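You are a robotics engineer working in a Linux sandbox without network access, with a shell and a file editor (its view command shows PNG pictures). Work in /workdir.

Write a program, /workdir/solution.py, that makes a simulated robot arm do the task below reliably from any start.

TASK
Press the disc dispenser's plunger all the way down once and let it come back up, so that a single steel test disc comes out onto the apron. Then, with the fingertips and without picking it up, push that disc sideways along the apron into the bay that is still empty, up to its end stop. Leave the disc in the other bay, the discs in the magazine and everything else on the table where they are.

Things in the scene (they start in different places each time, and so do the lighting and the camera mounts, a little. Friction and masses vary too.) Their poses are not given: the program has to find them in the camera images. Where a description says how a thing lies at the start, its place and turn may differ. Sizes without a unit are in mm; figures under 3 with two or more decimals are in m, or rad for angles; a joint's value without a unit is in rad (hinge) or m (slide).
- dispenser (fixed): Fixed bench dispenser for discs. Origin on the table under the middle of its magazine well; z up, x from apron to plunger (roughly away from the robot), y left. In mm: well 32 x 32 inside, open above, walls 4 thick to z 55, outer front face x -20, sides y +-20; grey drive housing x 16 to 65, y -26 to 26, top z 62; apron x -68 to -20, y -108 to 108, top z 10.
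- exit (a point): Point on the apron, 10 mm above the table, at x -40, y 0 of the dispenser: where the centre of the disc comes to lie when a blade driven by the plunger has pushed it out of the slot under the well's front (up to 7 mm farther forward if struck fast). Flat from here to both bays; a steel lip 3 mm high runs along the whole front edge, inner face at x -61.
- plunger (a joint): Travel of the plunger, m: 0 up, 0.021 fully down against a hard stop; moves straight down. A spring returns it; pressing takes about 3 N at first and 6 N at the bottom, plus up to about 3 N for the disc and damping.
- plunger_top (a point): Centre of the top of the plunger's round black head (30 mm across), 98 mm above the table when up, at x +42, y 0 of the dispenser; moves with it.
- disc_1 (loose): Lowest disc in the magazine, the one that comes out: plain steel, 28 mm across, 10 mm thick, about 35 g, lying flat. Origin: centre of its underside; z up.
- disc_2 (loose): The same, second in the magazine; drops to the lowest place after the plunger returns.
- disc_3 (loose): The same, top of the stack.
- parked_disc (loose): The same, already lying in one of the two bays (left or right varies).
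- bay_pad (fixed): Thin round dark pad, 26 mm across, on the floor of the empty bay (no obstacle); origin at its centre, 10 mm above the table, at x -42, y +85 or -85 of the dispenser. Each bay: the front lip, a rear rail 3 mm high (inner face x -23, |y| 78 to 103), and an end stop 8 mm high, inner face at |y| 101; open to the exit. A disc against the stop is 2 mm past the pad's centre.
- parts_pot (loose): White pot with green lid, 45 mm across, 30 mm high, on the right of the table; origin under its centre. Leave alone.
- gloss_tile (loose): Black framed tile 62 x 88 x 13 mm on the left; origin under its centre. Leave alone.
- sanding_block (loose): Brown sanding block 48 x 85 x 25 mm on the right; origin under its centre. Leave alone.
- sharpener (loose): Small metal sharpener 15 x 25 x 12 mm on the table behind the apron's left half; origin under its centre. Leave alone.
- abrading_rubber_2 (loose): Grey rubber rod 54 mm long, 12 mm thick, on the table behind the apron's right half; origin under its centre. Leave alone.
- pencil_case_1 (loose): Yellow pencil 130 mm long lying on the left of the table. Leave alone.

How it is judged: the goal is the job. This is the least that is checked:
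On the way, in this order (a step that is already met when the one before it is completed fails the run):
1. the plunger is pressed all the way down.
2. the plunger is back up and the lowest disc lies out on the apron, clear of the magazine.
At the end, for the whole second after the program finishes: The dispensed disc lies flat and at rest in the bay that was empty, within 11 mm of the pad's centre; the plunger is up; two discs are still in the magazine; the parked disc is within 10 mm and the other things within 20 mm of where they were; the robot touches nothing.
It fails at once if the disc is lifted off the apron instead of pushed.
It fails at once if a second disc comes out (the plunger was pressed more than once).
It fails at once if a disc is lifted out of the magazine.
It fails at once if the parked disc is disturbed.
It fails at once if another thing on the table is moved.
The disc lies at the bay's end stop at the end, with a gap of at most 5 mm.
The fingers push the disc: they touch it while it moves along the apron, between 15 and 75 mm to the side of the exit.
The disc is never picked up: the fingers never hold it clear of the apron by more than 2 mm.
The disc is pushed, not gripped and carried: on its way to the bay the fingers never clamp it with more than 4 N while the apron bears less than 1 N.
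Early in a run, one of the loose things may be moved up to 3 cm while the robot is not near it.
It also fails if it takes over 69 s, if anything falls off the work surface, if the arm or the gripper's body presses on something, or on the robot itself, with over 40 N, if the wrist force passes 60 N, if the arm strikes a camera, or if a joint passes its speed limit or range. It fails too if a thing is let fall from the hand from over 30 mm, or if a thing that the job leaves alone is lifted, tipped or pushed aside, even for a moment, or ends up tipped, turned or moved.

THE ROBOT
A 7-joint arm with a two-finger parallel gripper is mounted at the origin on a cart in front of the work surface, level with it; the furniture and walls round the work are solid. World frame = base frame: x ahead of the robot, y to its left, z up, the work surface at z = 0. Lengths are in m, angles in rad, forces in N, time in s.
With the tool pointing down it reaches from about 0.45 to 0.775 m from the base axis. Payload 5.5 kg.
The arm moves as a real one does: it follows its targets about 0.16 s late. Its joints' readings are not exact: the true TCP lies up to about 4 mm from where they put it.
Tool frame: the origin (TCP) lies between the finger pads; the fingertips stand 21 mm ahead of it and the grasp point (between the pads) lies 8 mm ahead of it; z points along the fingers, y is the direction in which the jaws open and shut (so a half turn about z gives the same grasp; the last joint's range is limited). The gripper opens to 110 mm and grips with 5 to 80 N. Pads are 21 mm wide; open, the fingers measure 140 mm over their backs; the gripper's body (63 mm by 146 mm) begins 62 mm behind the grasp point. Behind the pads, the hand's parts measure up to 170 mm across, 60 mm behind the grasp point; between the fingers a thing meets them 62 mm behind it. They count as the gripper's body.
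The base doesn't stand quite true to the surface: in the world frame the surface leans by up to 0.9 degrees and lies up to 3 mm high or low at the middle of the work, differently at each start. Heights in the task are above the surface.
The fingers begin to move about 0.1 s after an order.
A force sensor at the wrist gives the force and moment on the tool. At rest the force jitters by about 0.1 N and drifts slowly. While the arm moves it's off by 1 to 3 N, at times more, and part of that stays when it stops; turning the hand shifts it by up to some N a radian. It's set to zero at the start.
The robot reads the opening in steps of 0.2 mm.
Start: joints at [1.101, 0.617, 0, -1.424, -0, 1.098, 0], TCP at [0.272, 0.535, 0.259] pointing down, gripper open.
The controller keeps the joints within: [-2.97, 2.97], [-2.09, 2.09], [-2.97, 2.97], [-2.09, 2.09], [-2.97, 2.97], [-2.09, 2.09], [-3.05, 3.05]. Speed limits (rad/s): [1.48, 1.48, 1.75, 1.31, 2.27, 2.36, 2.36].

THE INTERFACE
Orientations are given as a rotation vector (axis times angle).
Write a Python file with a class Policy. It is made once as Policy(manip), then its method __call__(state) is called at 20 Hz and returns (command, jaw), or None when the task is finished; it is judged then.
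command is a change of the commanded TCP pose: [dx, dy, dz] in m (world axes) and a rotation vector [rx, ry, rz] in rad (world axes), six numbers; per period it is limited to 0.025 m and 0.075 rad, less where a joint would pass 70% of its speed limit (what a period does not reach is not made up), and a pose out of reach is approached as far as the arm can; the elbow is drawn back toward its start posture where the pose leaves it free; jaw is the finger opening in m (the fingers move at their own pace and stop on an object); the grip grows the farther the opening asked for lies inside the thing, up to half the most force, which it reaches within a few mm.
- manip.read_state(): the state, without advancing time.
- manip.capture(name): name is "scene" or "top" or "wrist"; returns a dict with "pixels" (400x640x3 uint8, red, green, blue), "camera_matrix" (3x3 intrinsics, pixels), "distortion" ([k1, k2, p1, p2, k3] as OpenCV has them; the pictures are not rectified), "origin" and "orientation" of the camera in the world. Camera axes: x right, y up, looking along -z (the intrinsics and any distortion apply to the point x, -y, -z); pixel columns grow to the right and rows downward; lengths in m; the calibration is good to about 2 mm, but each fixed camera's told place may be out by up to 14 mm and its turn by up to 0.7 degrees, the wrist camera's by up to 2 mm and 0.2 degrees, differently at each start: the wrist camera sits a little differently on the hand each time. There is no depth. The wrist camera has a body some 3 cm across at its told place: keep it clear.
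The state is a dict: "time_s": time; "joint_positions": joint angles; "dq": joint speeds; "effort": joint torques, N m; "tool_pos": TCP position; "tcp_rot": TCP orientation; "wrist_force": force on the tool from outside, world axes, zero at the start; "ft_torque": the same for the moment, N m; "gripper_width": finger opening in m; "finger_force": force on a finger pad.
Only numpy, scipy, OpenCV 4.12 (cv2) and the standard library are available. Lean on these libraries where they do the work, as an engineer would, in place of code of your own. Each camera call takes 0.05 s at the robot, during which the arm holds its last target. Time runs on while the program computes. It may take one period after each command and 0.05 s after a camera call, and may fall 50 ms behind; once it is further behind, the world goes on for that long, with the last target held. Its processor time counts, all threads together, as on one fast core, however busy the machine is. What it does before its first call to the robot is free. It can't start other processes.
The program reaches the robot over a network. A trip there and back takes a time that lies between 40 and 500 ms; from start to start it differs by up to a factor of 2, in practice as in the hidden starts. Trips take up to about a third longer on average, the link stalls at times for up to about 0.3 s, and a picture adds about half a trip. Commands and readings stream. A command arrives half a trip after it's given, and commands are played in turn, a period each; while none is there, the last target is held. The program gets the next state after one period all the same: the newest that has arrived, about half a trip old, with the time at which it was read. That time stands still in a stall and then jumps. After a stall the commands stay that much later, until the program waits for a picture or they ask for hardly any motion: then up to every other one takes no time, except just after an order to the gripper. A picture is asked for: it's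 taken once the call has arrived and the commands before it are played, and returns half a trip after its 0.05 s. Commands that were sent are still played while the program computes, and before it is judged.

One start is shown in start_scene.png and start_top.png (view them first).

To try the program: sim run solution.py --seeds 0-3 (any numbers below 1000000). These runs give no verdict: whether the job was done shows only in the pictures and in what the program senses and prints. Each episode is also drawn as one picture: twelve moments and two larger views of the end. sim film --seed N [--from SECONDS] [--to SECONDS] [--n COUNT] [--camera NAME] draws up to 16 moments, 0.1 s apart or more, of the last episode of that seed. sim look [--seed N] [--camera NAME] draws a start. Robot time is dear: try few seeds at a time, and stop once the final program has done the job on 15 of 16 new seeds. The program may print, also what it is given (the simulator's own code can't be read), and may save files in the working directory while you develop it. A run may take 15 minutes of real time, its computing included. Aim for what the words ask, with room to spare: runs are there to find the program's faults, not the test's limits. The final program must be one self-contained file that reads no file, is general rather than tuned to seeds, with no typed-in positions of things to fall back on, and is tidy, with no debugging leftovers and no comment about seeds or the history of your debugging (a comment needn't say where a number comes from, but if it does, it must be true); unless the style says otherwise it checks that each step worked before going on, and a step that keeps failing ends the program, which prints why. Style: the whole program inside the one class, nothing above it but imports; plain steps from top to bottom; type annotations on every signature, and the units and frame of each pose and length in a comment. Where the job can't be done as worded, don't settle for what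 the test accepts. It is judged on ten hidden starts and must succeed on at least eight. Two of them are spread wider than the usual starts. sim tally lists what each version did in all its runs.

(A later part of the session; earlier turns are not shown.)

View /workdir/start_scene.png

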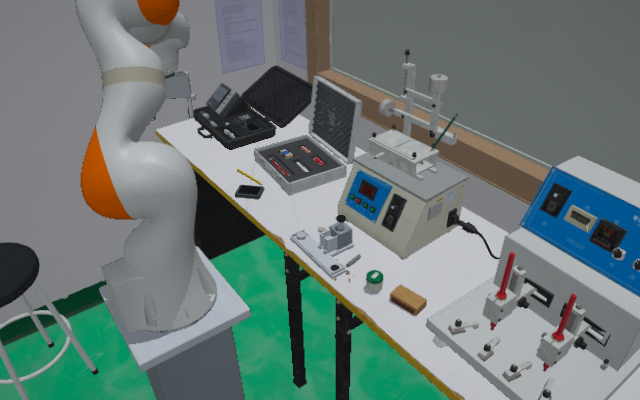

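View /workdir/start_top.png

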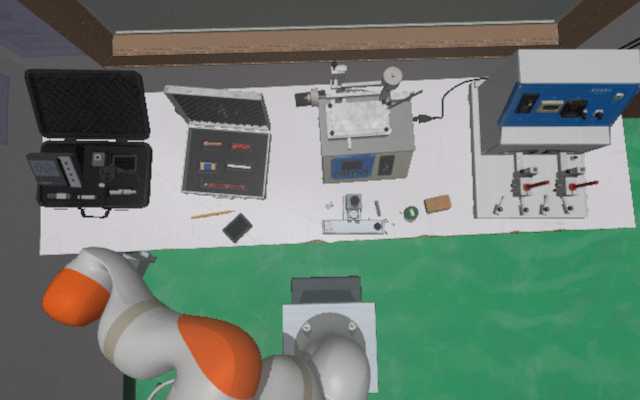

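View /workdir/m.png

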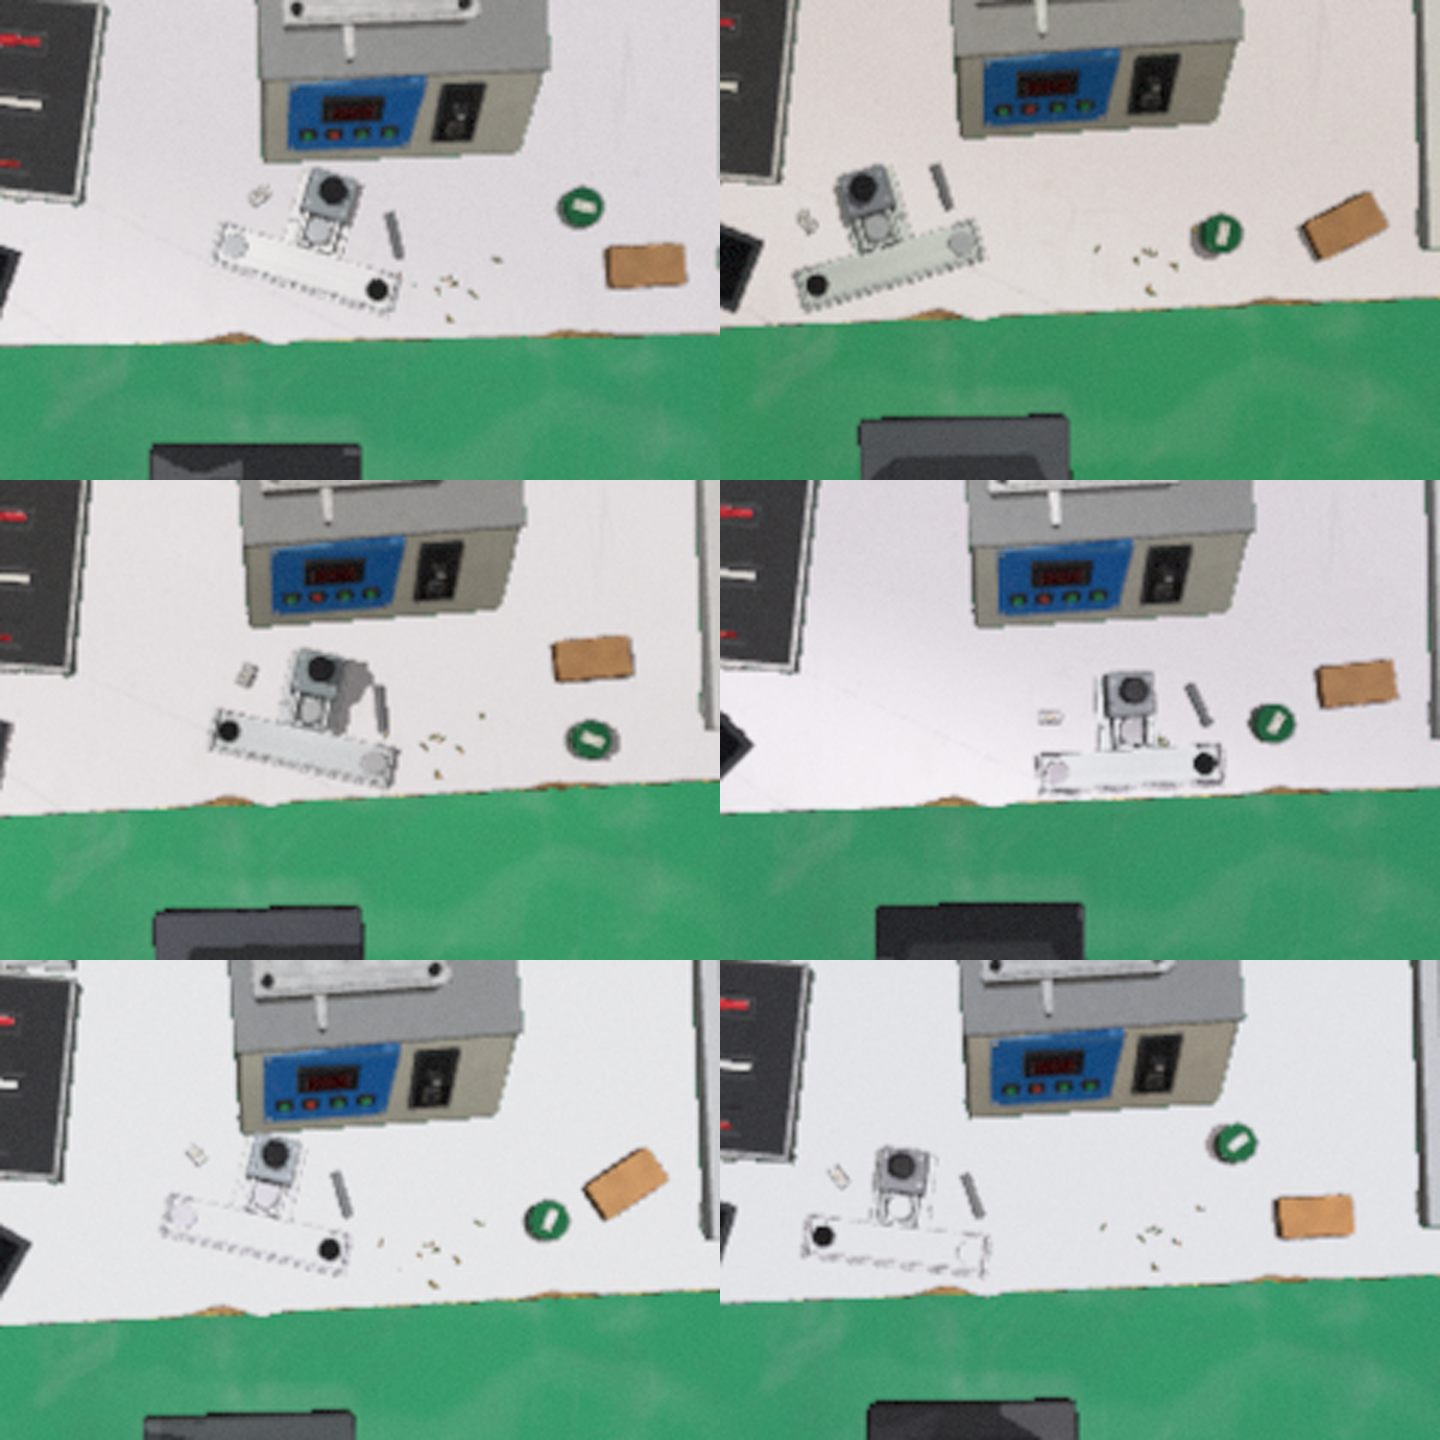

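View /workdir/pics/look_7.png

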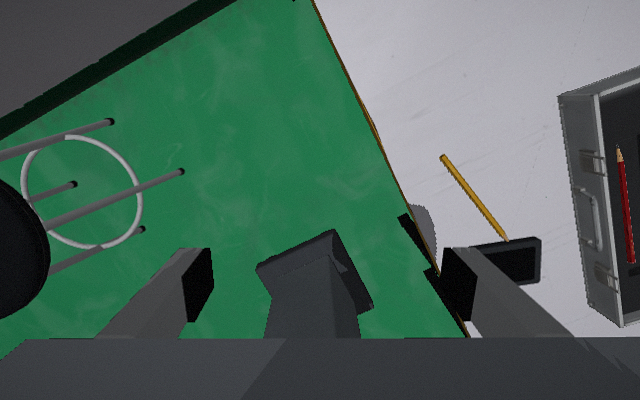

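```bash
cd /workdir; mkdir -p d; cat > probe.py <<'E'
import numpy as np, pickle, cv2
from scipy.spatial.transform import Rotation as R
class Policy:
    def __init__(s,m):
        s.m=m; s.n=0
    def __call__(s,st):
        np.set_printoptions(precision=4,suppress=True)
        print(st)
        for c in ('scene','top','wrist'):
            d=s.m.capture(c); print(c,{k:v for k,v in d.items() if k!='pixels'}, s.m.read_state()['time_s'])
        Rt=R.from_rotvec(st['tcp_rot'])
        print(Rt.as_matrix()); print(Rt.inv().apply(d['origin']-st['tool_pos'])); print((Rt.inv()*R.from_rotvec(d['orientation'])).as_matrix())
        return None
E
sim run probe.py --seeds 0
```

```text
seed 0: ran (2.85 s)
  peaks (forces smoothed over 0.04 s; joint_speed as a share of its limit): {'wrist_N': 0.03, 'joint_speed': 0.0}
  printed:
    {'time_s': 0.0, 'joint_positions': array([ 1.101 ,  0.6173,  0.    , -1.4244, -0.    ,  1.0982,  0.    ]), 'dq': array([-0.0011, -0.0005, -0.0005, -0.0004,  0.0002,  0.0012,  0.0002]), 'effort': array([ -0.2804, -60.3908,  -0.6177,  24.6682,  -0.6487,   0.0058,
             0.0251]), 'tool_pos': array([0.2716, 0.535 , 0.2585]), 'tcp_rot': array([-1.6426,  2.6763,  0.0014]), 'wrist_force': array([0., 0., 0.]), 'ft_torque': array([-0.0014, -0.0009, -0.0021]), 'finger_force': 0.0, 'gripper_width': 0.110528}
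    scene {'camera_matrix': array([[503.6631,   0.    , 323.0944],
           [  0.    , 503.6631, 201.4444],
           [  0.    ,   0.    ,   1.    ]]), 'distortion': array([-0.0821,  0.    ,  0.    ,  0.    ,  0.    ]), 'origin': array([-0.2467, -1.0457,  0.9256]), 'orientation': array([ 0.9725, -0.2848, -0.6057])} 0.3417
    top {'camera_matrix': array([[411.2535,   0.    , 319.1385],
           [  0.    , 411.2535, 195.0889],
           [  0.    ,   0.    ,   1.    ]]), 'distortion': array([-0.0002,  0.    ,  0.    ,  0.    ,  0.    ]), 'origin': array([0.4045, 0.0244, 1.4189]), 'orientation': array([ 0.076 , -0.0649, -1.573 ])} 0.9083
    wrist {'camera_matrix': array([[317.5822,   0.    , 315.6471],
           [  0.    , 317.5822, 200.1689],
           [  0.    ,   0.    ,   1.    ]]), 'distortion': array([-0.0039,  0.    ,  0.    ,  0.    ,  0.    ]), 'origin': array([0.2996, 0.6024, 0.3746]), 'orientation': array([-0.2842,  0.0689, -0.4678])} 1.3833
    [[-0.4527 -0.8916  0.0007]
     [-0.8916  0.4527  0.0015]
     [-0.0017  0.     -1.    ]]
    [-0.073   0.0056 -0.116 ]
    [[ 0.0014 -0.9578 -0.2873]
     [-1.     -0.0011 -0.001 ]
     [ 0.0006  0.2873 -0.9578]]
1 run
```

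```bash
cd /workdir; cat > explore.py <<'E'
import numpy as np, pickle, cv2, time
from scipy.spatial.transform import Rotation as R
class Policy:
    def __init__(s,m):
        s.m=m; s.g=s.run(); s.shots=[]; s.log=[]; s.jaw=0.0
    def __call__(s,st):
        s.st=st; s.log.append(st)
        c=next(s.g,None)
        return None if c is None else (c,s.jaw)
    def shot(s,c):
        d=s.m.capture(c); d['name']=c; d['state']=s.m.read_state(); s.shots.append(d); return d
    def ray(s,d,uv,z):
        p=cv2.undistortPoints(np.array(uv,float).reshape(-1,1,2),d['camera_matrix'],d['distortion']).reshape(-1,2)
        v=R.from_rotvec(d['orientation']).apply(np.c_[p[:,0],-p[:,1],-np.ones(len(p))])
        return d['origin']+v*((z-d['origin'][2])/v[:,2:])
    def move(s,p,dyaw,T):
        n=int(T*20); d=np.r_[p-s.p,0,0,dyaw]; u=np.linspace(0,1,n+1); u=np.diff(3*u*u-2*u**3)
        for k in u: yield d*k
        s.p=np.array(p,float)
        for _ in range(20): yield np.zeros(6)
        print(round(s.st['time_s'],2),p,s.st['tool_pos']-p,s.st['joint_positions'],s.st['wrist_force'])
    def run(s):
        np.set_printoptions(precision=4,suppress=True)
        s.p=s.st['tool_pos'].copy()
        d=s.shot('top'); s.shot('scene')
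        g=cv2.cvtColor(d['pixels'],cv2.COLOR_RGB2GRAY)
        n,l,stt,c=cv2.connectedComponentsWithStats((d['pixels'].max(2)<70).astype(np.uint8))
        c=[c[i] for i in range(1,n) if 25<stt[i,4]<110 and abs(stt[i,2]-stt[i,3])<3 and stt[i,4]>.65*stt[i,2]*stt[i,3]]
        H=s.ray(d,c,.098); P=s.ray(d,c,.01)
        pr=[(abs(np.linalg.norm((h-p)[:2])-.1195),tuple(h),tuple(p)) for h in H for p in P if h[0]>p[0] and abs(h[1])<.3 and h[0]<.7]
        e,h,p=min(pr); print(sorted(pr)[:3]); h=np.array(h)
        yield from s.move(np.array([h[0]-.1,h[1],.26]),-1.101,3.5)
        s.shot('wrist')
        yield from s.move(np.array([h[0]-.1,h[1],.2]),0,1)
        s.shot('wrist')
        yield from s.move(np.array([h[0]-.1,h[1],.26]),1.5,2)
        s.shot('wrist');s.shot('scene')
        yield from s.move(np.array([h[0]-.06,h[1],.26]),1.3,2)
        s.shot('wrist');s.shot('scene')
        yield from s.move(np.array([h[0]-.06,h[1],.16]),0,1.5)
        s.shot('wrist');s.shot('scene')
        pickle.dump((s.shots,s.log),open('/workdir/d/ex.pkl','wb'))
E
sim run explore.py --seeds 0; python3 -c "
import pickle,cv2,numpy as np
from scipy.spatial.transform import Rotation as R
sh,log=pickle.load(open('d/ex.pkl','rb'))
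for d in sh:
  if d['name']=='wrist':
    st=d['state'];print(R.from_rotvec(st['tcp_rot']).inv().apply(d['origin']-st['tool_pos']))
ims=[d['pixels'][...,::-1] for d in sh if d['name']=='wrist']+[sh[-1]['pixels'][...,::-1]]
cv2.imwrite('m.png',np.vstack([np.hstack(ims[i:i+2]) for i in (0,2,4)]))"
```

View /workdir/m.png

```text
seed 0: ran (21.62 s)
  peaks (forces smoothed over 0.04 s; joint_speed as a share of its limit): {'wrist_N': 1.9, 'joint_speed': 0.43}
  printed:
    [(np.float64(0.00028657613689536676), (np.float64(0.5295165297300155), np.float64(-0.067782182242368), np.float64(0.09800000000000009)), (np.float64(0.42409858103433684), np.float64(-0.12344991546332379), np.float64(0.010000000000000009)))]
    5.4 [ 0.4295 -0.0678  0.26  ] [ 0. -0. -0.] [ 0.1714  0.2967 -0.3846 -1.9401  0.1379  0.9284 -0.2808] [ 0.2754 -0.2407 -0.3054]
    7.95 [ 0.4295 -0.0678  0.2   ] [-0. -0. -0.] [ 0.0968  0.3958 -0.3031 -1.9914  0.1654  0.7761 -0.3025] [ 0.8095 -0.3174 -0.1498]
    11.45 [ 0.4295 -0.0678  0.26  ] [-0. -0. -0.] [-0.1556  0.2793 -0.0022 -1.9388  0.0028  0.9236 -1.6594] [-0.5172  0.1011 -0.4497]
    15.51 [ 0.4695 -0.0678  0.26  ] [-0.     -0.0001 -0.    ] [-0.2861  0.3644  0.175  -1.8252 -0.0754  0.96   -2.8789] [-1.1898 -0.7053 -0.0313]
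    19.11 [ 0.4695 -0.0678  0.16  ] [-0. -0. -0.] [-0.2439  0.5295  0.1258 -1.8951 -0.0953  0.7243 -2.8637] [-0.9409 -0.5597 -0.0295]
seed 0 drawn, picture: /workdir/pics/film_2_0.png
1 run
[-0.07295721  0.00564125 -0.11596617]
[-0.07296722  0.00563051 -0.11597255]
[-0.07297958  0.00561791 -0.11597916]
[-0.07296773  0.00562859 -0.11598   ]
[-0.07297479  0.00560676 -0.11597075]
```

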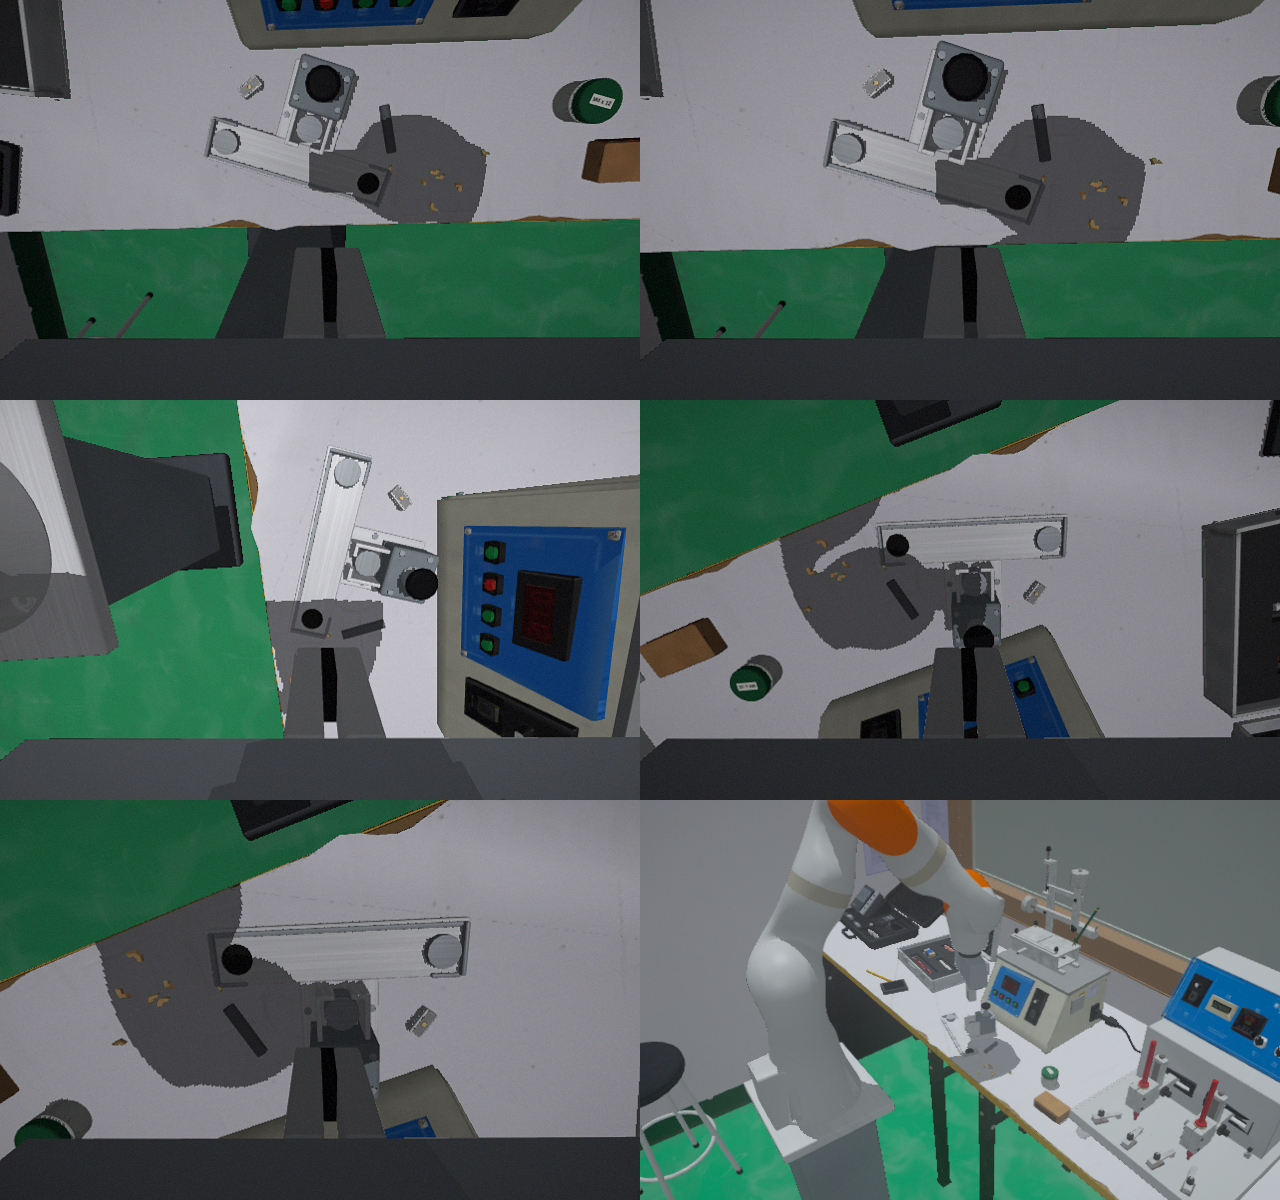

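```bash
cd /workdir; cat > u.py <<'E'
import pickle,cv2,numpy as np
from scipy.spatial.transform import Rotation as R
np.set_printoptions(precision=4,suppress=True,linewidth=160)
def rays(d,uv):
    p=cv2.undistortPoints(np.array(uv,float).reshape(-1,1,2),d['camera_matrix'],d['distortion']).reshape(-1,2)
    v=R.from_rotvec(d['orientation']).apply(np.c_[p[:,0],-p[:,1],-np.ones(len(p))]); return v/np.linalg.norm(v,axis=1)[:,None]
def plane(d,uv,z):
    v=rays(d,uv); return d['origin']+v*((z-d['origin'][2])/v[:,2:])
def tri(l):
    A=0;b=0
    for d,uv in l:
        v=rays(d,[uv])[0];M=np.eye(3)-np.outer(v,v);A=A+M;b=b+M@d['origin']
    return np.linalg.solve(A,b)
E
python3 -c "
from u import *
sh,log=pickle.load(open('d/ex.pkl','rb'))
w=[d for d in sh if d['name']=='wrist']
print('base',plane(w[0],[(250,48),(525,38)],0),plane(w[2],[(438,100)],0))
print('green btn',tri([(w[0],(291,2)),(w[2],(491,152))]))
print('head',tri([(w[0],(323,83)),(w[1],(325,77)),(w[2],(421,184))]))
print('pad',tri([(w[0],(368,183)),(w[1],(378,197)),(w[2],(312,219)),(w[4],(237,159))]))
t=sh[0];s=sh[1]
cv2.imwrite('m.png',np.hstack([cv2.resize(t['pixels'][40:260,280:460,::-1],None,fx=4,fy=4),cv2.resize(s['pixels'][50:270,300:480,::-1],None,fx=4,fy=4)]))
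"
```

View /workdir/m.png

```text
base [[ 0.5621  0.0091  0.    ]
 [ 0.5718 -0.287   0.    ]] [[0.5672 0.0013 0.    ]]
green btn [ 0.5776 -0.0437  0.1016]
head [ 0.5196 -0.0685  0.0974]
pad [ 0.4164 -0.1228  0.0197]
```

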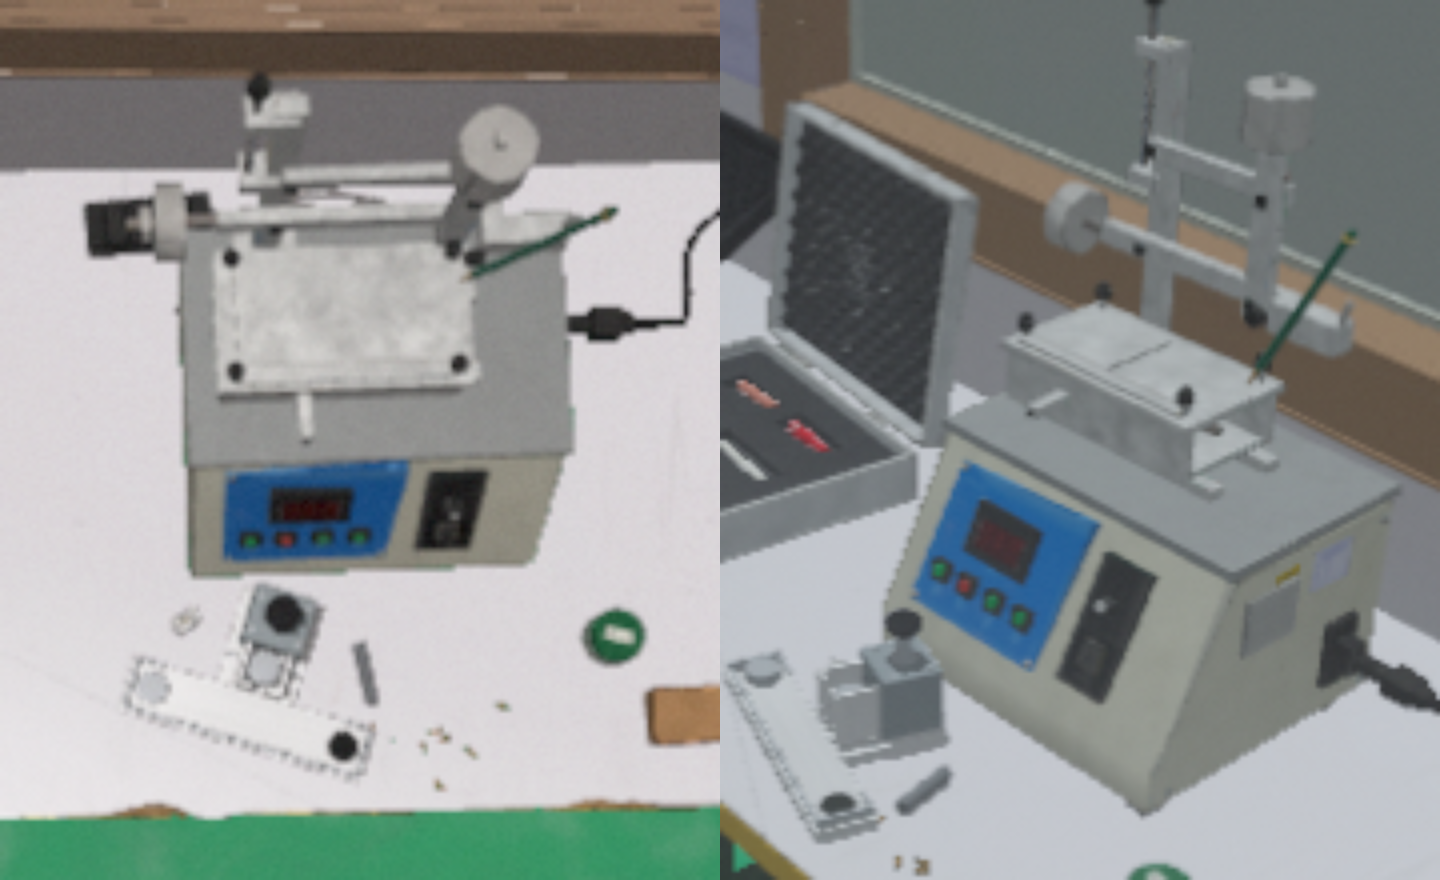

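```bash
cd /workdir; python3 -c "
from u import *
sh,log=pickle.load(open('d/ex.pkl','rb'))
t=sh[0];s=sh[1]
def T(a,b): return tri([(t,(280+a[0]/4-.4,40+a[1]/4-.4)),(s,(300+(b[0]-720)/4-.4,50+b[1]/4-.4))])
print('topL',T((190,465),(947,428)),'topR',T((572,450),(1232,578)),'baseR',T((530,563),(1145,812)),'head',T((284,611),(903,622)),'rod',T((306,440),(1030,412)),'plate',T((218,393),(1005,342)))
w=[d for d in sh if d['name']=='wrist']
# finger outline
d=w[0]; st=d['state']; Rt=R.from_rotvec(st['tcp_rot'])
o=Rt.inv().apply(d['origin']-st['tool_pos'])
for uv in [(295,249),(360,249),(322,249),(335,249),(284,337),(385,337)]:
    v=Rt.inv().apply(rays(d,[uv])[0]); print(uv,o+v*(-.0105-o[0])/v[0])
cv2.imwrite('m.png',np.hstack([cv2.resize(w[0]['pixels'][220:360,250:410,::-1],None,fx=5,fy=5),cv2.resize(sh[-1]['pixels'][120:260,260:420,::-1],None,fx=5,fy=5)]))
"
```

View /workdir/m.png

```text
topL [0.6326 0.0087 0.1978] topR [ 0.6429 -0.2785  0.1957] baseR [ 0.5758 -0.2797  0.0301] head [ 0.5296 -0.0663  0.1015] rod [ 0.6422 -0.0748  0.2413] plate [ 0.6725 -0.011   0.2649]
(295, 249) [-0.0105  0.0152  0.0154]
(360, 249) [-0.0105 -0.0142  0.0153]
(322, 249) [-0.0105  0.0029  0.0153]
(335, 249) [-0.0105 -0.0029  0.0153]
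(284, 337) [-0.0105  0.0147 -0.0416]
(385, 337) [-0.0105 -0.0137 -0.0416]
```

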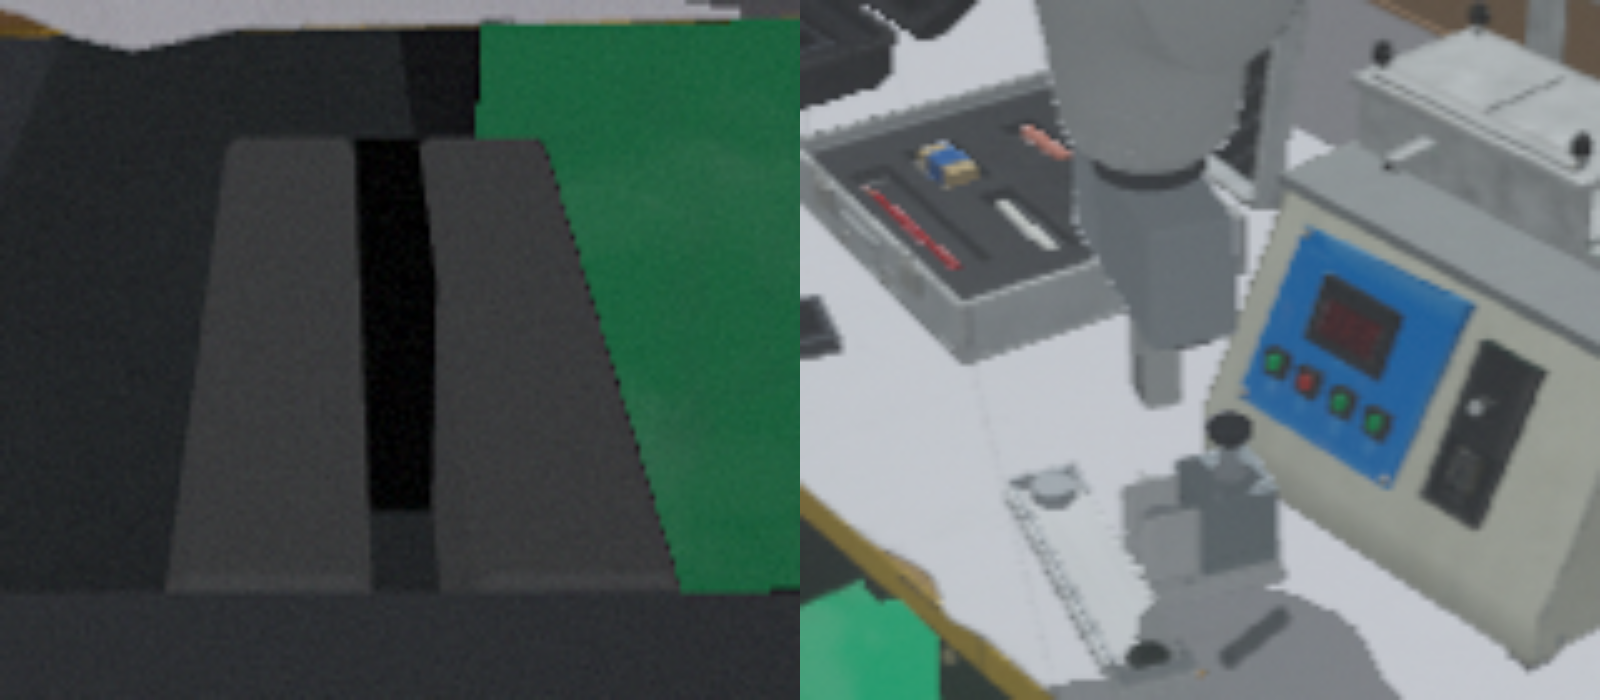

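```bash
cd /workdir; mkdir -p looks; for s in $(seq 0 39); do f=$(sim look --seed $s --camera top | awk '{print $2}'); cp $f looks/$s.png; done
cat > spread.py <<'E'
from u import *
sh,log=pickle.load(open('d/ex.pkl','rb')); t=sh[0]
ref=cv2.cvtColor(t['pixels'],cv2.COLOR_RGB2GRAY)
sift=cv2.SIFT_create(); m=np.zeros_like(ref); m[70:260]=255
k0,d0=sift.detectAndCompute(ref,m); out=[];shots=[]
for s in range(40):
    im=cv2.imread(f'looks/{s}.png'); g=cv2.cvtColor(im,cv2.COLOR_BGR2GRAY)
    k,d=sift.detectAndCompute(g,None); M=[a for a,b in cv2.BFMatcher().knnMatch(d0,d,2) if a.distance<.7*b.distance]
    H,_=cv2.findHomography(np.float32([k[a.trainIdx].pt for a in M]),np.float32([k0[a.queryIdx].pt for a in M]),cv2.RANSAC,2)
    w=cv2.warpPerspective(im,H,(640,400)); out.append(cv2.resize(w[165:260,255:435],None,fx=2,fy=2))
    shots.append(dict(t,pixels=w[...,::-1].copy()))
pickle.dump(shots,open('d/tops.pkl','wb'))
cv2.imwrite('m.png',np.vstack([np.hstack(out[i:i+5]) for i in range(0,40,5)]))
E
python3 spread.py
```

View /workdir/m.png

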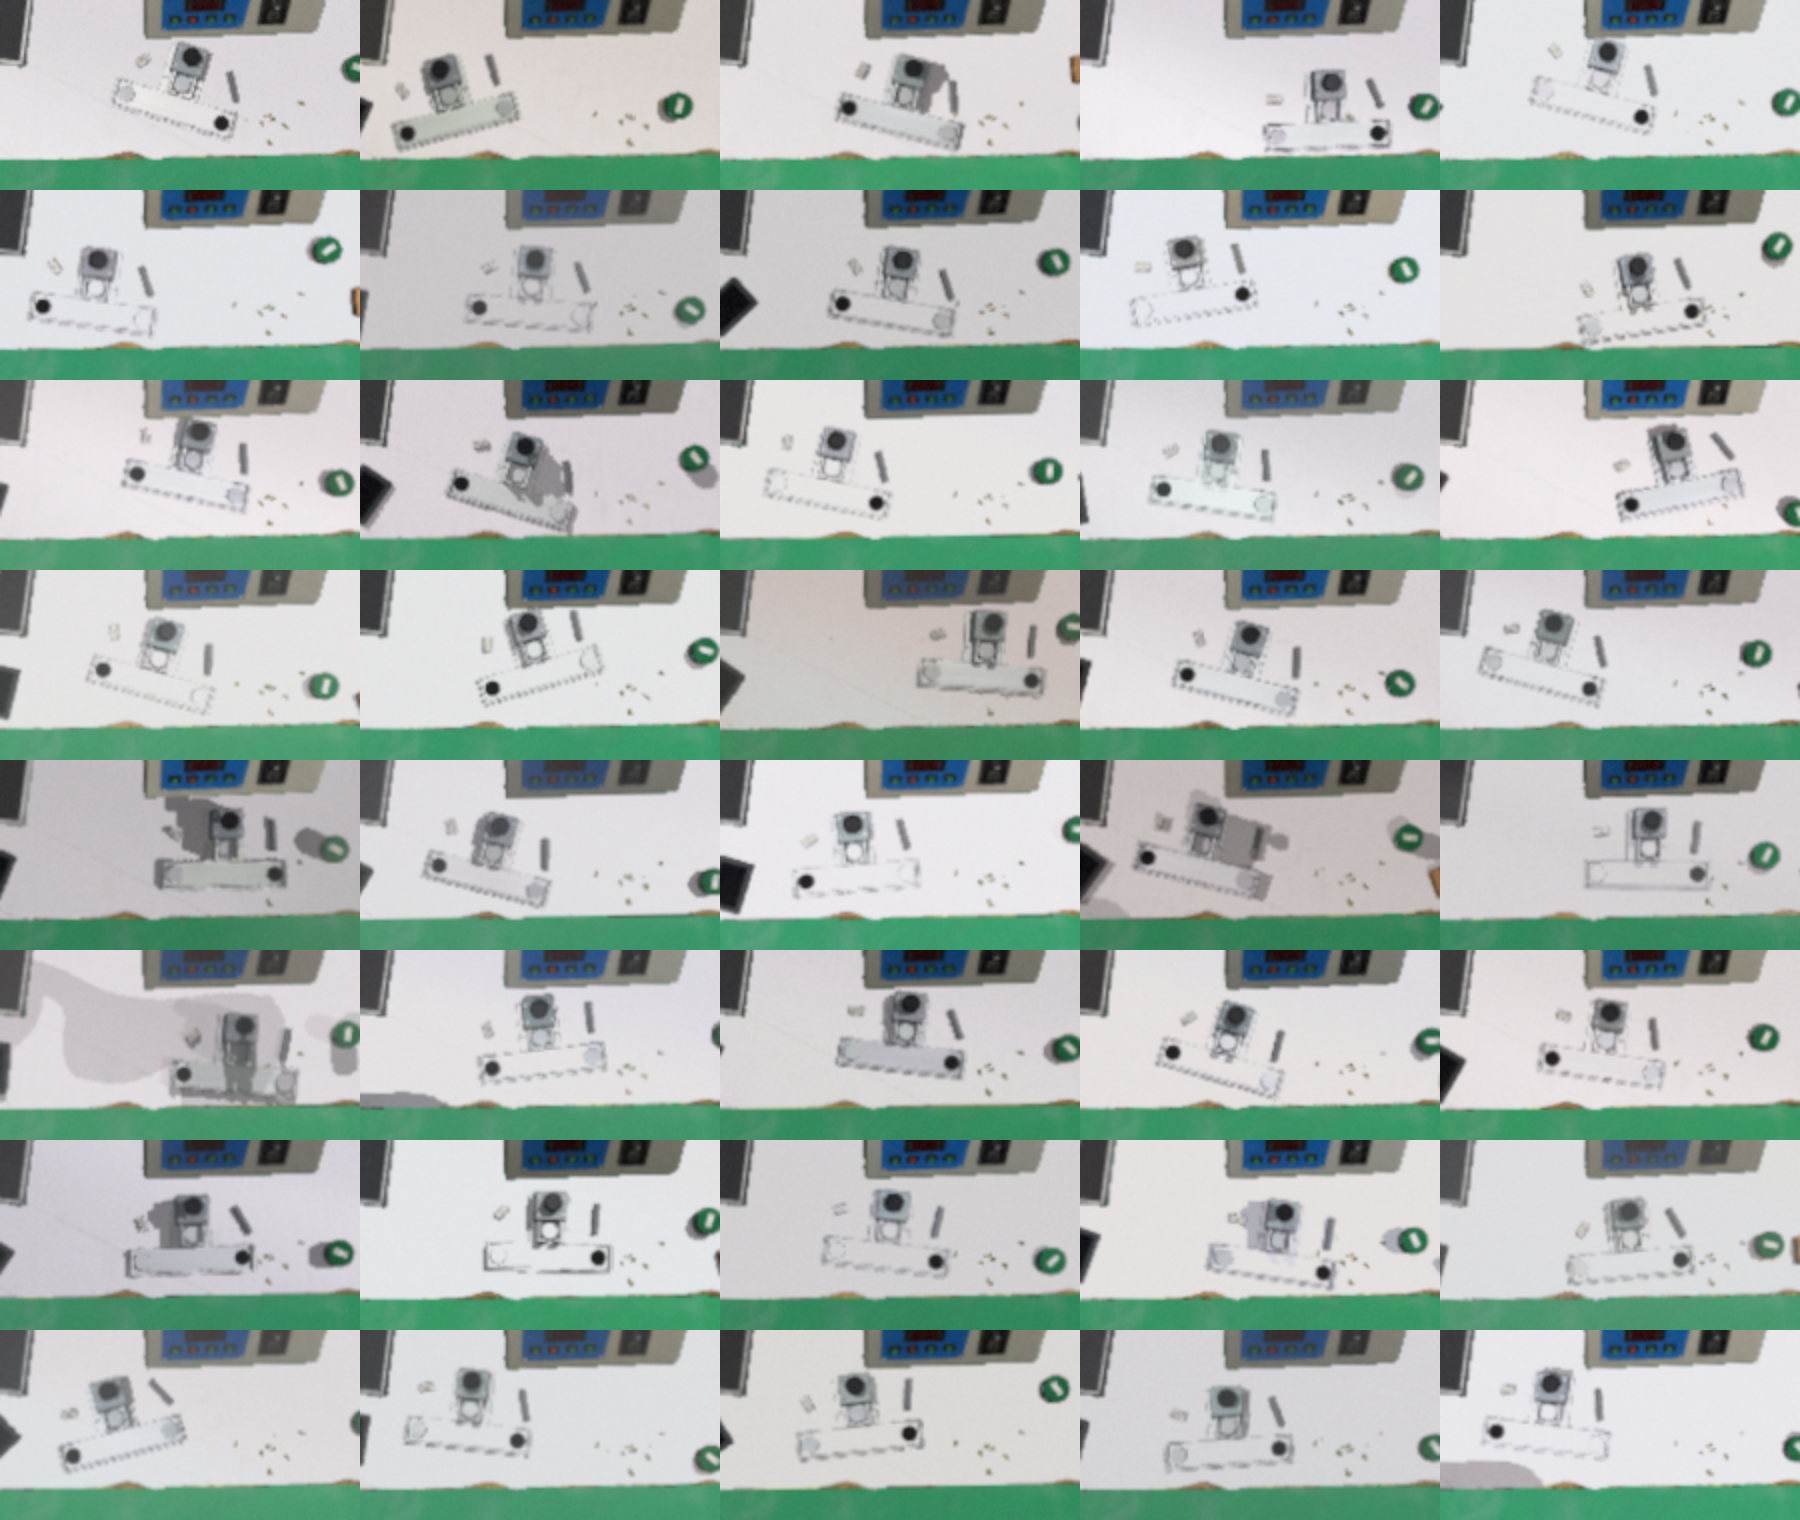

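```bash
cd /workdir; cat > solution.py <<'E'
from typing import Any, Generator, Iterator, Optional

import cv2
import numpy as np
from scipy import ndimage, optimize
from scipy.spatial.transform import Rotation


class Policy:
    """Presses a disc out of the dispenser and pushes it into the empty bay.

    Lengths are in m, angles in rad, forces in N, times in s. The dispenser frame has its
    origin on the table under the well, x toward the plunger, y to the left and z up.
    """

    PERIOD = 0.05

    # The dispenser: m, dispenser frame.
    HEAD = np.array([0.042, 0.0, 0.098])  # top of the plunger when it is up
    PAD = np.array([-0.042, 0.085, 0.010])  # left bay; the right one has y negated
    EXIT = np.array([-0.040, 0.0, 0.010])
    STOP_Y = 0.101
    STROKE = 0.021
    HEAD_RADIUS = 0.015
    PAD_RADIUS = 0.013
    DISC_RADIUS = 0.014
    DISC_HEIGHT = 0.010

    # The shut hand: m, tool frame.
    TIP_AHEAD = 0.021  # TCP to fingertips, along z
    FINGER_BACK = 0.015  # TCP to the back of a finger, along y

    # Fingertip waypoints: m, dispenser frame.
    SURVEY = np.array([-0.013, 0.0, 0.200])  # puts the wrist camera about over the plunger
    TRAVEL_Z = 0.130  # above every part of the dispenser
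    PUSH_Z = 0.0145  # a little under half way up the disc

    LEAN = 0.07  # rad; tips the wrist outward so that the apron is not too near to reach
    HALF_TURN = 2.9  # rad; as much of a half turn as the last joint allows

    def __init__(self, manip: Any) -> None:
        self.manip = manip
        self.state: dict = {}
        self.tip = np.zeros(3)  # commanded fingertip position: m, world
        self.yaw = 0.0  # commanded heading of the hand's camera side: rad, world
        self.lean = 0.0  # commanded tilt of the wrist toward that heading: rad
        self.origin = np.zeros(3)  # the dispenser's origin: m, world
        self.heading = 0.0  # the dispenser's x axis: rad, world
        self.side = 1  # sign of the empty bay's y in the dispenser frame
        self.steps = self.job()

    def __call__(self, state: dict) -> Optional[tuple[np.ndarray, float]]:
        self.state = state
        try:
            return next(self.steps), 0.0  # the jaws stay shut throughout
        except StopIteration:
            print("Done: the disc lies at the end stop of the bay that was empty.")
        except RuntimeError as reason:
            print(f"Stopped: {reason}.")
        return None

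    # ---------------------------------------------------------------- the job

    def job(self) -> Iterator[np.ndarray]:
        """Yields one arm command per period."""
        camera_side = Rotation.from_rotvec(self.state["tcp_rot"]).apply([-1.0, 0.0, 0.0])
        self.yaw = np.arctan2(camera_side[1], camera_side[0])
        self.tip = self.measured_tip()

        yield from self.find_dispenser()
        yield from self.press_plunger()
        disc = yield from self.find_dispensed_disc()
        yield from self.push_to_stop(disc)
        yield from self.check_bay()

    def find_dispenser(self) -> Iterator[np.ndarray]:
        """Locates the dispenser roughly from the top camera, then finely from the wrist."""
        for head, pad in self.dispenser_candidates(self.manip.capture("top"))[:3]:
            self.place_dispenser(head, pad)
            yield from self.move(self.world(self.SURVEY), self.heading, 0.0, speed=0.25)
            if self.refine_dispenser(self.manip.capture("wrist")):
                return
        raise RuntimeError("the dispenser was not found")

    def press_plunger(self) -> Iterator[np.ndarray]:
        above = self.world([*self.HEAD[:2], self.TRAVEL_Z])
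        bearing = np.arctan2(above[1], above[0])
        yield from self.move(above, bearing + np.copysign(self.HALF_TURN, bearing), 0.0)
        self.before = self.manip.capture("wrist")
        yield from self.move(self.world(self.HEAD + [0, 0, 0.008]))
        zero = yield from self.rest_force()
        down = np.array([0, 0, -1.0])
        hit = yield from self.creep(down, 0.024, 0.008, zero, 15.0)
        if hit is None:
            hit = yield from self.creep(down, 0.014, 0.002, zero, 15.0)
        yield from self.rest_force()
        self.origin[2] = hit[2] - (self.HEAD[2] - self.STROKE)
        yield from self.move(above, speed=0.04)

    def find_dispensed_disc(self) -> Generator[np.ndarray, None, np.ndarray]:
        self.manip.capture("wrist")
        yield from self.rest_force()
        return self.EXIT.copy()

    def push_to_stop(self, disc: np.ndarray) -> Iterator[np.ndarray]:
        start = self.world([-0.042, -self.side * 0.037, self.PUSH_Z])
        yield from self.move(np.r_[start[:2], self.tip[2]], self.heading, self.LEAN)
        yield from self.move(start + [0, 0, 0.015])
        zero = yield from self.rest_force()
        hit = yield from self.creep(np.array([0, 0, -1.0]), 0.015, 0.015, zero, 5.0)
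        along = self.world([0, self.side, 0]) - self.origin
        yield from self.creep(along, 0.090, 0.03, zero, 5.0)
        yield from self.settle()
        zero = yield from self.rest_force()
        hit = yield from self.creep(along, 0.012, 0.002, zero, 1.5)
        yield from self.rest_force()
        yield from self.move(self.tip - 0.010 * along)

    def check_bay(self) -> Iterator[np.ndarray]:
        yield from self.move(np.r_[self.tip[:2], self.origin[2] + self.TRAVEL_Z])
        self.manip.capture("wrist")

    # ---------------------------------------------------------------- seeing

    def dispenser_candidates(self, shot: dict) -> list[tuple[np.ndarray, np.ndarray]]:
        """Pairs of dark circles spaced like head and pad (m, world), likeliest first."""
        middle, half = np.array([0.55, 0.0]), 0.35  # square over the arm's work area: m, world
        heads = self.dark_circles(shot, [*middle, self.HEAD[2]], half, self.HEAD_RADIUS, 0.002)
        pads = self.dark_circles(shot, [*middle, self.PAD[2]], half, self.PAD_RADIUS, 0.002)
        spacing = np.linalg.norm((self.HEAD - self.PAD)[:2])
        pairs = []
        for head_contrast, head in heads:
            for pad_contrast, pad in pads:
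                misfit = abs(np.linalg.norm((head - pad)[:2]) - spacing)
                if head[0] > pad[0] and misfit < 0.008:
                    pairs.append((head_contrast * pad_contrast * (0.012 - misfit), head, pad))
        return [(head, pad) for _, head, pad in sorted(pairs, key=lambda pair: -pair[0])]

    def place_dispenser(self, head: np.ndarray, pad: np.ndarray) -> None:
        """Sets the dispenser frame from the centres of head and pad (m, world)."""
        self.side = 1 if pad[1] > head[1] else -1
        seen, model = pad - head, self.PAD * [1, self.side, 1] - self.HEAD
        self.heading = np.angle(complex(*seen[:2]) / complex(*model[:2]))
        self.origin = head - Rotation.from_euler("z", self.heading).apply(self.HEAD)

    def refine_dispenser(self, shot: dict) -> bool:
        """Refits the dispenser frame, height included, to a wrist picture from above."""
        pad_guess = self.world(self.PAD * [1, self.side, 1])
        heads = self.dark_circles(shot, self.world(self.HEAD), 0.06, self.HEAD_RADIUS, 0.0005)
        pads = self.dark_circles(shot, pad_guess, 0.06, self.PAD_RADIUS, 0.0005)
        if not heads or not pads:
            return False
        centres = np.array([heads[0][1], pads[0][1]])
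        rays = centres - shot["origin"]
        rays /= rays[:, 2:]  # per unit of height

        def misfit(rise: np.ndarray) -> float:
            head, pad = centres + rise * rays
            return np.linalg.norm(head - pad) - np.linalg.norm(self.HEAD - self.PAD)

        rise = optimize.newton(misfit, 0.0, x1=0.005, tol=1e-6)
        if abs(rise) > 0.015:
            return False
        self.place_dispenser(*(centres + rise * rays))
        return True

    def dark_circles(self, shot: dict, centre: Any, half: float, radius: float,
                     cell: float) -> list[tuple[float, np.ndarray]]:
        """Dark circles in a level square as (contrast, centre in m, world), clearest first."""
        view = self.plan_view(shot, centre, half, cell)
        reach = int(1.35 * radius / cell) + 2
        distance = np.hypot(*np.mgrid[-reach:reach + 1, -reach:reach + 1]) * cell
        ring = np.abs(distance - 1.35 * radius) < 0.6 * cell
        core = distance < 0.7 * radius
        outside = cv2.erode(view, ring.astype(np.uint8))
        inside = cv2.dilate(view, core.astype(np.uint8))
        contrast = (outside - inside) / (outside + inside + 10.0)
        labels, count = ndimage.label(contrast > 0.05)
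        circles = []
        for row, col in ndimage.maximum_position(contrast, labels, range(1, count + 1)):
            if not (reach <= row < len(view) - reach and reach <= col < len(view) - reach):
                continue
            patch = view[row - reach:row + reach + 1, col - reach:col + reach + 1]
            dark = (patch < (outside[row, col] + inside[row, col]) / 2) & (distance < 1.35 * radius)
            dark = ndimage.binary_opening(dark, distance < 0.4 * radius)
            if not 0.7 < dark.sum() * cell**2 / (np.pi * radius**2) < 1.4:
                continue
            offset = (np.array(ndimage.center_of_mass(dark)) + [row, col] - reach) * cell - half
            circles.append((float(contrast[row, col]), np.add(centre, [*offset, 0.0])))
        return sorted(circles, key=lambda circle: -circle[0])

    @staticmethod
    def plan_view(shot: dict, centre: Any, half: float, cell: float) -> np.ndarray:
        """Brightness on a level square round centre (m, world); rows run along x, columns y."""
        corner = np.subtract(centre, [half, half, 0.0]) - shot["origin"]
        to_world = np.column_stack([[0.0, cell, 0.0], [cell, 0.0, 0.0], corner])
        to_camera = np.diag([1, -1, -1]) @ Rotation.from_rotvec(shot["orientation"]).as_matrix().T
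        size = round(2 * half / cell) + 1
        maps = cv2.initUndistortRectifyMap(
            shot["camera_matrix"], shot["distortion"], np.linalg.inv(to_camera @ to_world),
            np.eye(3), (size, size), cv2.CV_32FC1)
        grey = cv2.cvtColor(shot["pixels"], cv2.COLOR_RGB2GRAY).astype(np.float32)
        return cv2.remap(grey, *maps, cv2.INTER_LINEAR, borderMode=cv2.BORDER_REPLICATE)

    def world(self, point: Any) -> np.ndarray:
        """A point of the dispenser frame in the world frame (m)."""
        return self.origin + Rotation.from_euler("z", self.heading).apply(point)

    # ---------------------------------------------------------------- moving

    def move(self, tip: np.ndarray, yaw: Optional[float] = None, lean: Optional[float] = None,
             speed: float = 0.12) -> Iterator[np.ndarray]:
        """Takes the fingertips straight to tip (m, world) at a mean speed (m/s) and stops."""
        start = np.r_[self.tip, self.yaw, self.lean]
        end = np.r_[tip, self.yaw if yaw is None else yaw, self.lean if lean is None else lean]
        duration = max(np.linalg.norm(tip - self.tip) / speed, abs(end[3] - self.yaw) / 0.9, 0.4)
        for phase in np.linspace(0, 1, int(duration / self.PERIOD) + 2)[1:]:
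            pose = start + (end - start) * phase**2 * (3 - 2 * phase)
            yield self.command(pose[:3], pose[3], pose[4])
        yield from self.settle()

    def creep(self, direction: np.ndarray, distance: float, speed: float, zero: np.ndarray,
              limit: float) -> Generator[np.ndarray, None, Optional[np.ndarray]]:
        """Advances along a world direction until it is resisted by limit (N) more than zero.

        Returns where the fingertips were then (m, world), or None after the whole distance.
        """
        count = int(np.ceil(distance / (speed * self.PERIOD)))
        for _ in range(count):
            if (zero - self.state["wrist_force"]) @ direction > limit:
                return self.measured_tip()
            yield self.command(self.tip + direction * distance / count, self.yaw, self.lean)
        return None

    def settle(self) -> Iterator[np.ndarray]:
        """Waits until the arm has come to rest at its target."""
        for _ in range(50):
            error = np.linalg.norm(self.measured_tip() - self.tip)
            if error < 0.001 and np.abs(self.state["dq"]).max() < 0.01:
                return
            yield np.zeros(6)
        raise RuntimeError(f"the arm stays {error * 1000:.0f} mm from its target")

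    def rest_force(self) -> Generator[np.ndarray, None, np.ndarray]:
        """Holds still and returns the mean wrist force (N, world)."""
        forces = []
        for _ in range(12):
            yield np.zeros(6)
            forces.append(self.state["wrist_force"])
        return np.mean(forces[6:], axis=0)

    def command(self, tip: np.ndarray, yaw: float, lean: float) -> np.ndarray:
        """The change of TCP pose that makes tip (m, world), yaw and lean (rad) the target."""
        old, new = Rotation.from_euler("ZY", [[self.yaw, self.lean], [yaw, lean]])
        to_tcp = [0.0, 0.0, self.TIP_AHEAD]
        shift = tip + new.apply(to_tcp) - self.tip - old.apply(to_tcp)
        self.tip, self.yaw, self.lean = tip, yaw, lean
        return np.r_[shift, (new * old.inv()).as_rotvec()]

    def measured_tip(self) -> np.ndarray:
        """Where the joints' readings put the fingertips (m, world)."""
        tool = Rotation.from_rotvec(self.state["tcp_rot"])
        return self.state["tool_pos"] + tool.apply([0.0, 0.0, self.TIP_AHEAD])
E
cat > tail.py <<'E'


import pickle, time, hashlib
_Base = Policy
class _Spy:
    def __init__(s, m): s.m = m; s.shots = []
    def read_state(s): return s.m.read_state()
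    def capture(s, n):
        d = s.m.capture(n); s.shots.append(dict(d, name=n, t=s.p.state['time_s'], origin_d=s.p.origin.copy(), heading=s.p.heading, side=s.p.side)); return d
class Policy(_Base):
    def __init__(s, m):
        s.spy = _Spy(m); s.spy.p = s; s.log = []; s.ph = None; _Base.__init__(s, s.spy)
    def __call__(s, st):
        r = _Base.__call__(s, st)
        g = s.steps; names = []
        while g is not None and getattr(g, 'gi_frame', None) is not None:
            names.append(g.gi_code.co_name); g = g.gi_yieldfrom
        s.log.append(dict(st, cmd=s.tip.copy(), tip=s.measured_tip(), ph=names[1:]))
        if r is None:
            tag = hashlib.md5(s.spy.shots[0]['origin'].tobytes()).hexdigest()[:6]
            print('tag', tag, 'origin', s.origin.round(4), 'heading', round(np.degrees(s.heading), 1), 'side', s.side)
            pickle.dump(dict(shots=s.spy.shots, log=s.log, origin=s.origin, heading=s.heading, side=s.side), open(f'/workdir/d/{tag}.pkl', 'wb'))
        return r
E
cat > t1.py <<'E'
from u import *
from solution import Policy
import time
p=Policy(None)
for i,s in enumerate(pickle.load(open('d/tops.pkl','rb'))):
    t=time.time(); c=p.dispenser_candidates(s); t=time.time()-t
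    if c: p.place_dispenser(*c[0])
    print(i,len(c),p.origin,round(np.degrees(p.heading)),p.side,round(t,2), [round(x[0],2) for x in p.dark_circles(s,[.55,0,.098],.35,.015,.002)])
sh,log=pickle.load(open('d/ex.pkl','rb'))
for w in sh[2:4]:
    p.place_dispenser(*p.dispenser_candidates(sh[0])[0]); t=time.time(); print(p.refine_dispenser(w),p.origin,np.degrees(p.heading),time.time()-t)
E
python3 t1.py
```

```text
0 1 [ 0.4889 -0.0553  0.    ] -18 -1 0.07 [0.44]
1 1 [0.4684 0.1031 0.    ] 14 1 0.06 [0.4]
2 1 [ 0.4703 -0.06    0.    ] -15 1 0.06 [0.3]
3 1 [ 0.4458 -0.1647  0.    ] 3 -1 0.06 [0.3]
4 1 [ 0.4971 -0.0179  0.    ] -15 -1 0.06 [0.46]
5 1 [0.4677 0.0902 0.    ] -8 1 0.06 [0.34]
6 1 [ 0.4669 -0.0361  0.    ] -6 1 0.06 [0.25]
7 1 [ 0.4666 -0.0447  0.    ] -10 1 0.06 [0.38]
8 1 [0.4854 0.0674 0.    ] 9 -1 0.05 [0.34]
9 1 [ 0.4556 -0.0827  0.    ] 9 -1 0.05 [0.23]
10 1 [ 0.4973 -0.0706  0.    ] -12 1 0.05 [0.2]
11 1 [ 0.4739 -0.0125  0.    ] -17 1 0.04 [0.35]
12 1 [0.4822 0.0628 0.    ] -11 -1 0.04 [0.4]
13 1 [0.4768 0.0218 0.    ] -9 1 0.04 [0.23]
14 1 [ 0.4818 -0.1449  0.    ] 13 1 0.04 [0.21]
15 1 [ 0.4813 -0.0133  0.    ] -16 1 0.05 [0.18]
16 1 [ 0.4961 -0.04    0.    ] 16 1 0.05 [0.31]
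17 1 [ 0.4923 -0.1957  0.    ] -4 -1 0.05 [0.24]
18 1 [ 0.4759 -0.022   0.    ] -15 1 0.05 [0.39]
19 1 [0.4953 0.07   0.    ] -16 -1 0.05 [0.29]
20 1 [ 0.4812 -0.1287  0.    ] 1 -1 0.05 [0.24]
21 1 [0.4735 0.0285 0.    ] -15 1 0.05 [0.12]
22 1 [0.4763 0.0255 0.    ] 4 1 0.04 [0.4]
23 1 [0.4894 0.0458 0.    ] -14 1 0.05 [0.3]
24 1 [ 0.481  -0.0998  0.    ] 0 -1 0.04 [0.27]
25 1 [ 0.4565 -0.1473  0.    ] -5 1 0.04 [0.16]
26 1 [ 0.4856 -0.0516  0.    ] 6 1 0.04 [0.25]
27 1 [ 0.4922 -0.0607  0.    ] -6 -1 0.04 [0.32]
28 1 [ 0.4751  0.0039 -0.    ] -17 1 0.04 [0.23]
29 1 [ 0.4793 -0.0266  0.    ] -8 1 0.04 [0.39]
30 1 [ 0.4725 -0.0707  0.    ] 3 -1 0.06 [0.17]
31 1 [ 0.476  -0.0664  0.    ] 0 -1 0.06 [0.13]
32 1 [ 0.4789 -0.0332  0.    ] -6 -1 0.06 [0.47]
33 1 [ 0.4625 -0.0811  0.    ] -8 -1 0.06 [0.42]
34 1 [ 0.4639 -0.0663  0.    ] 6 -1 0.06 [0.17]
35 1 [0.4831 0.0566 0.    ] 14 1 0.04 [0.18]
36 1 [0.497 0.066 0.   ] -6 -1 0.05 [0.27]
37 1 [0.4896 0.0192 0.    ] 6 -1 0.04 [0.41]
38 1 [0.4692 0.0019 0.    ] 3 -1 0.04 [0.29]
39 1 [0.4939 0.0682 0.    ] -7 1 0.05 [0.39]
True [ 0.4795 -0.0561 -0.0026] -17.813571280413964 0.6510679721832275
True [ 0.4795 -0.0559 -0.0017] -17.675178565258992 0.6265842914581299
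```

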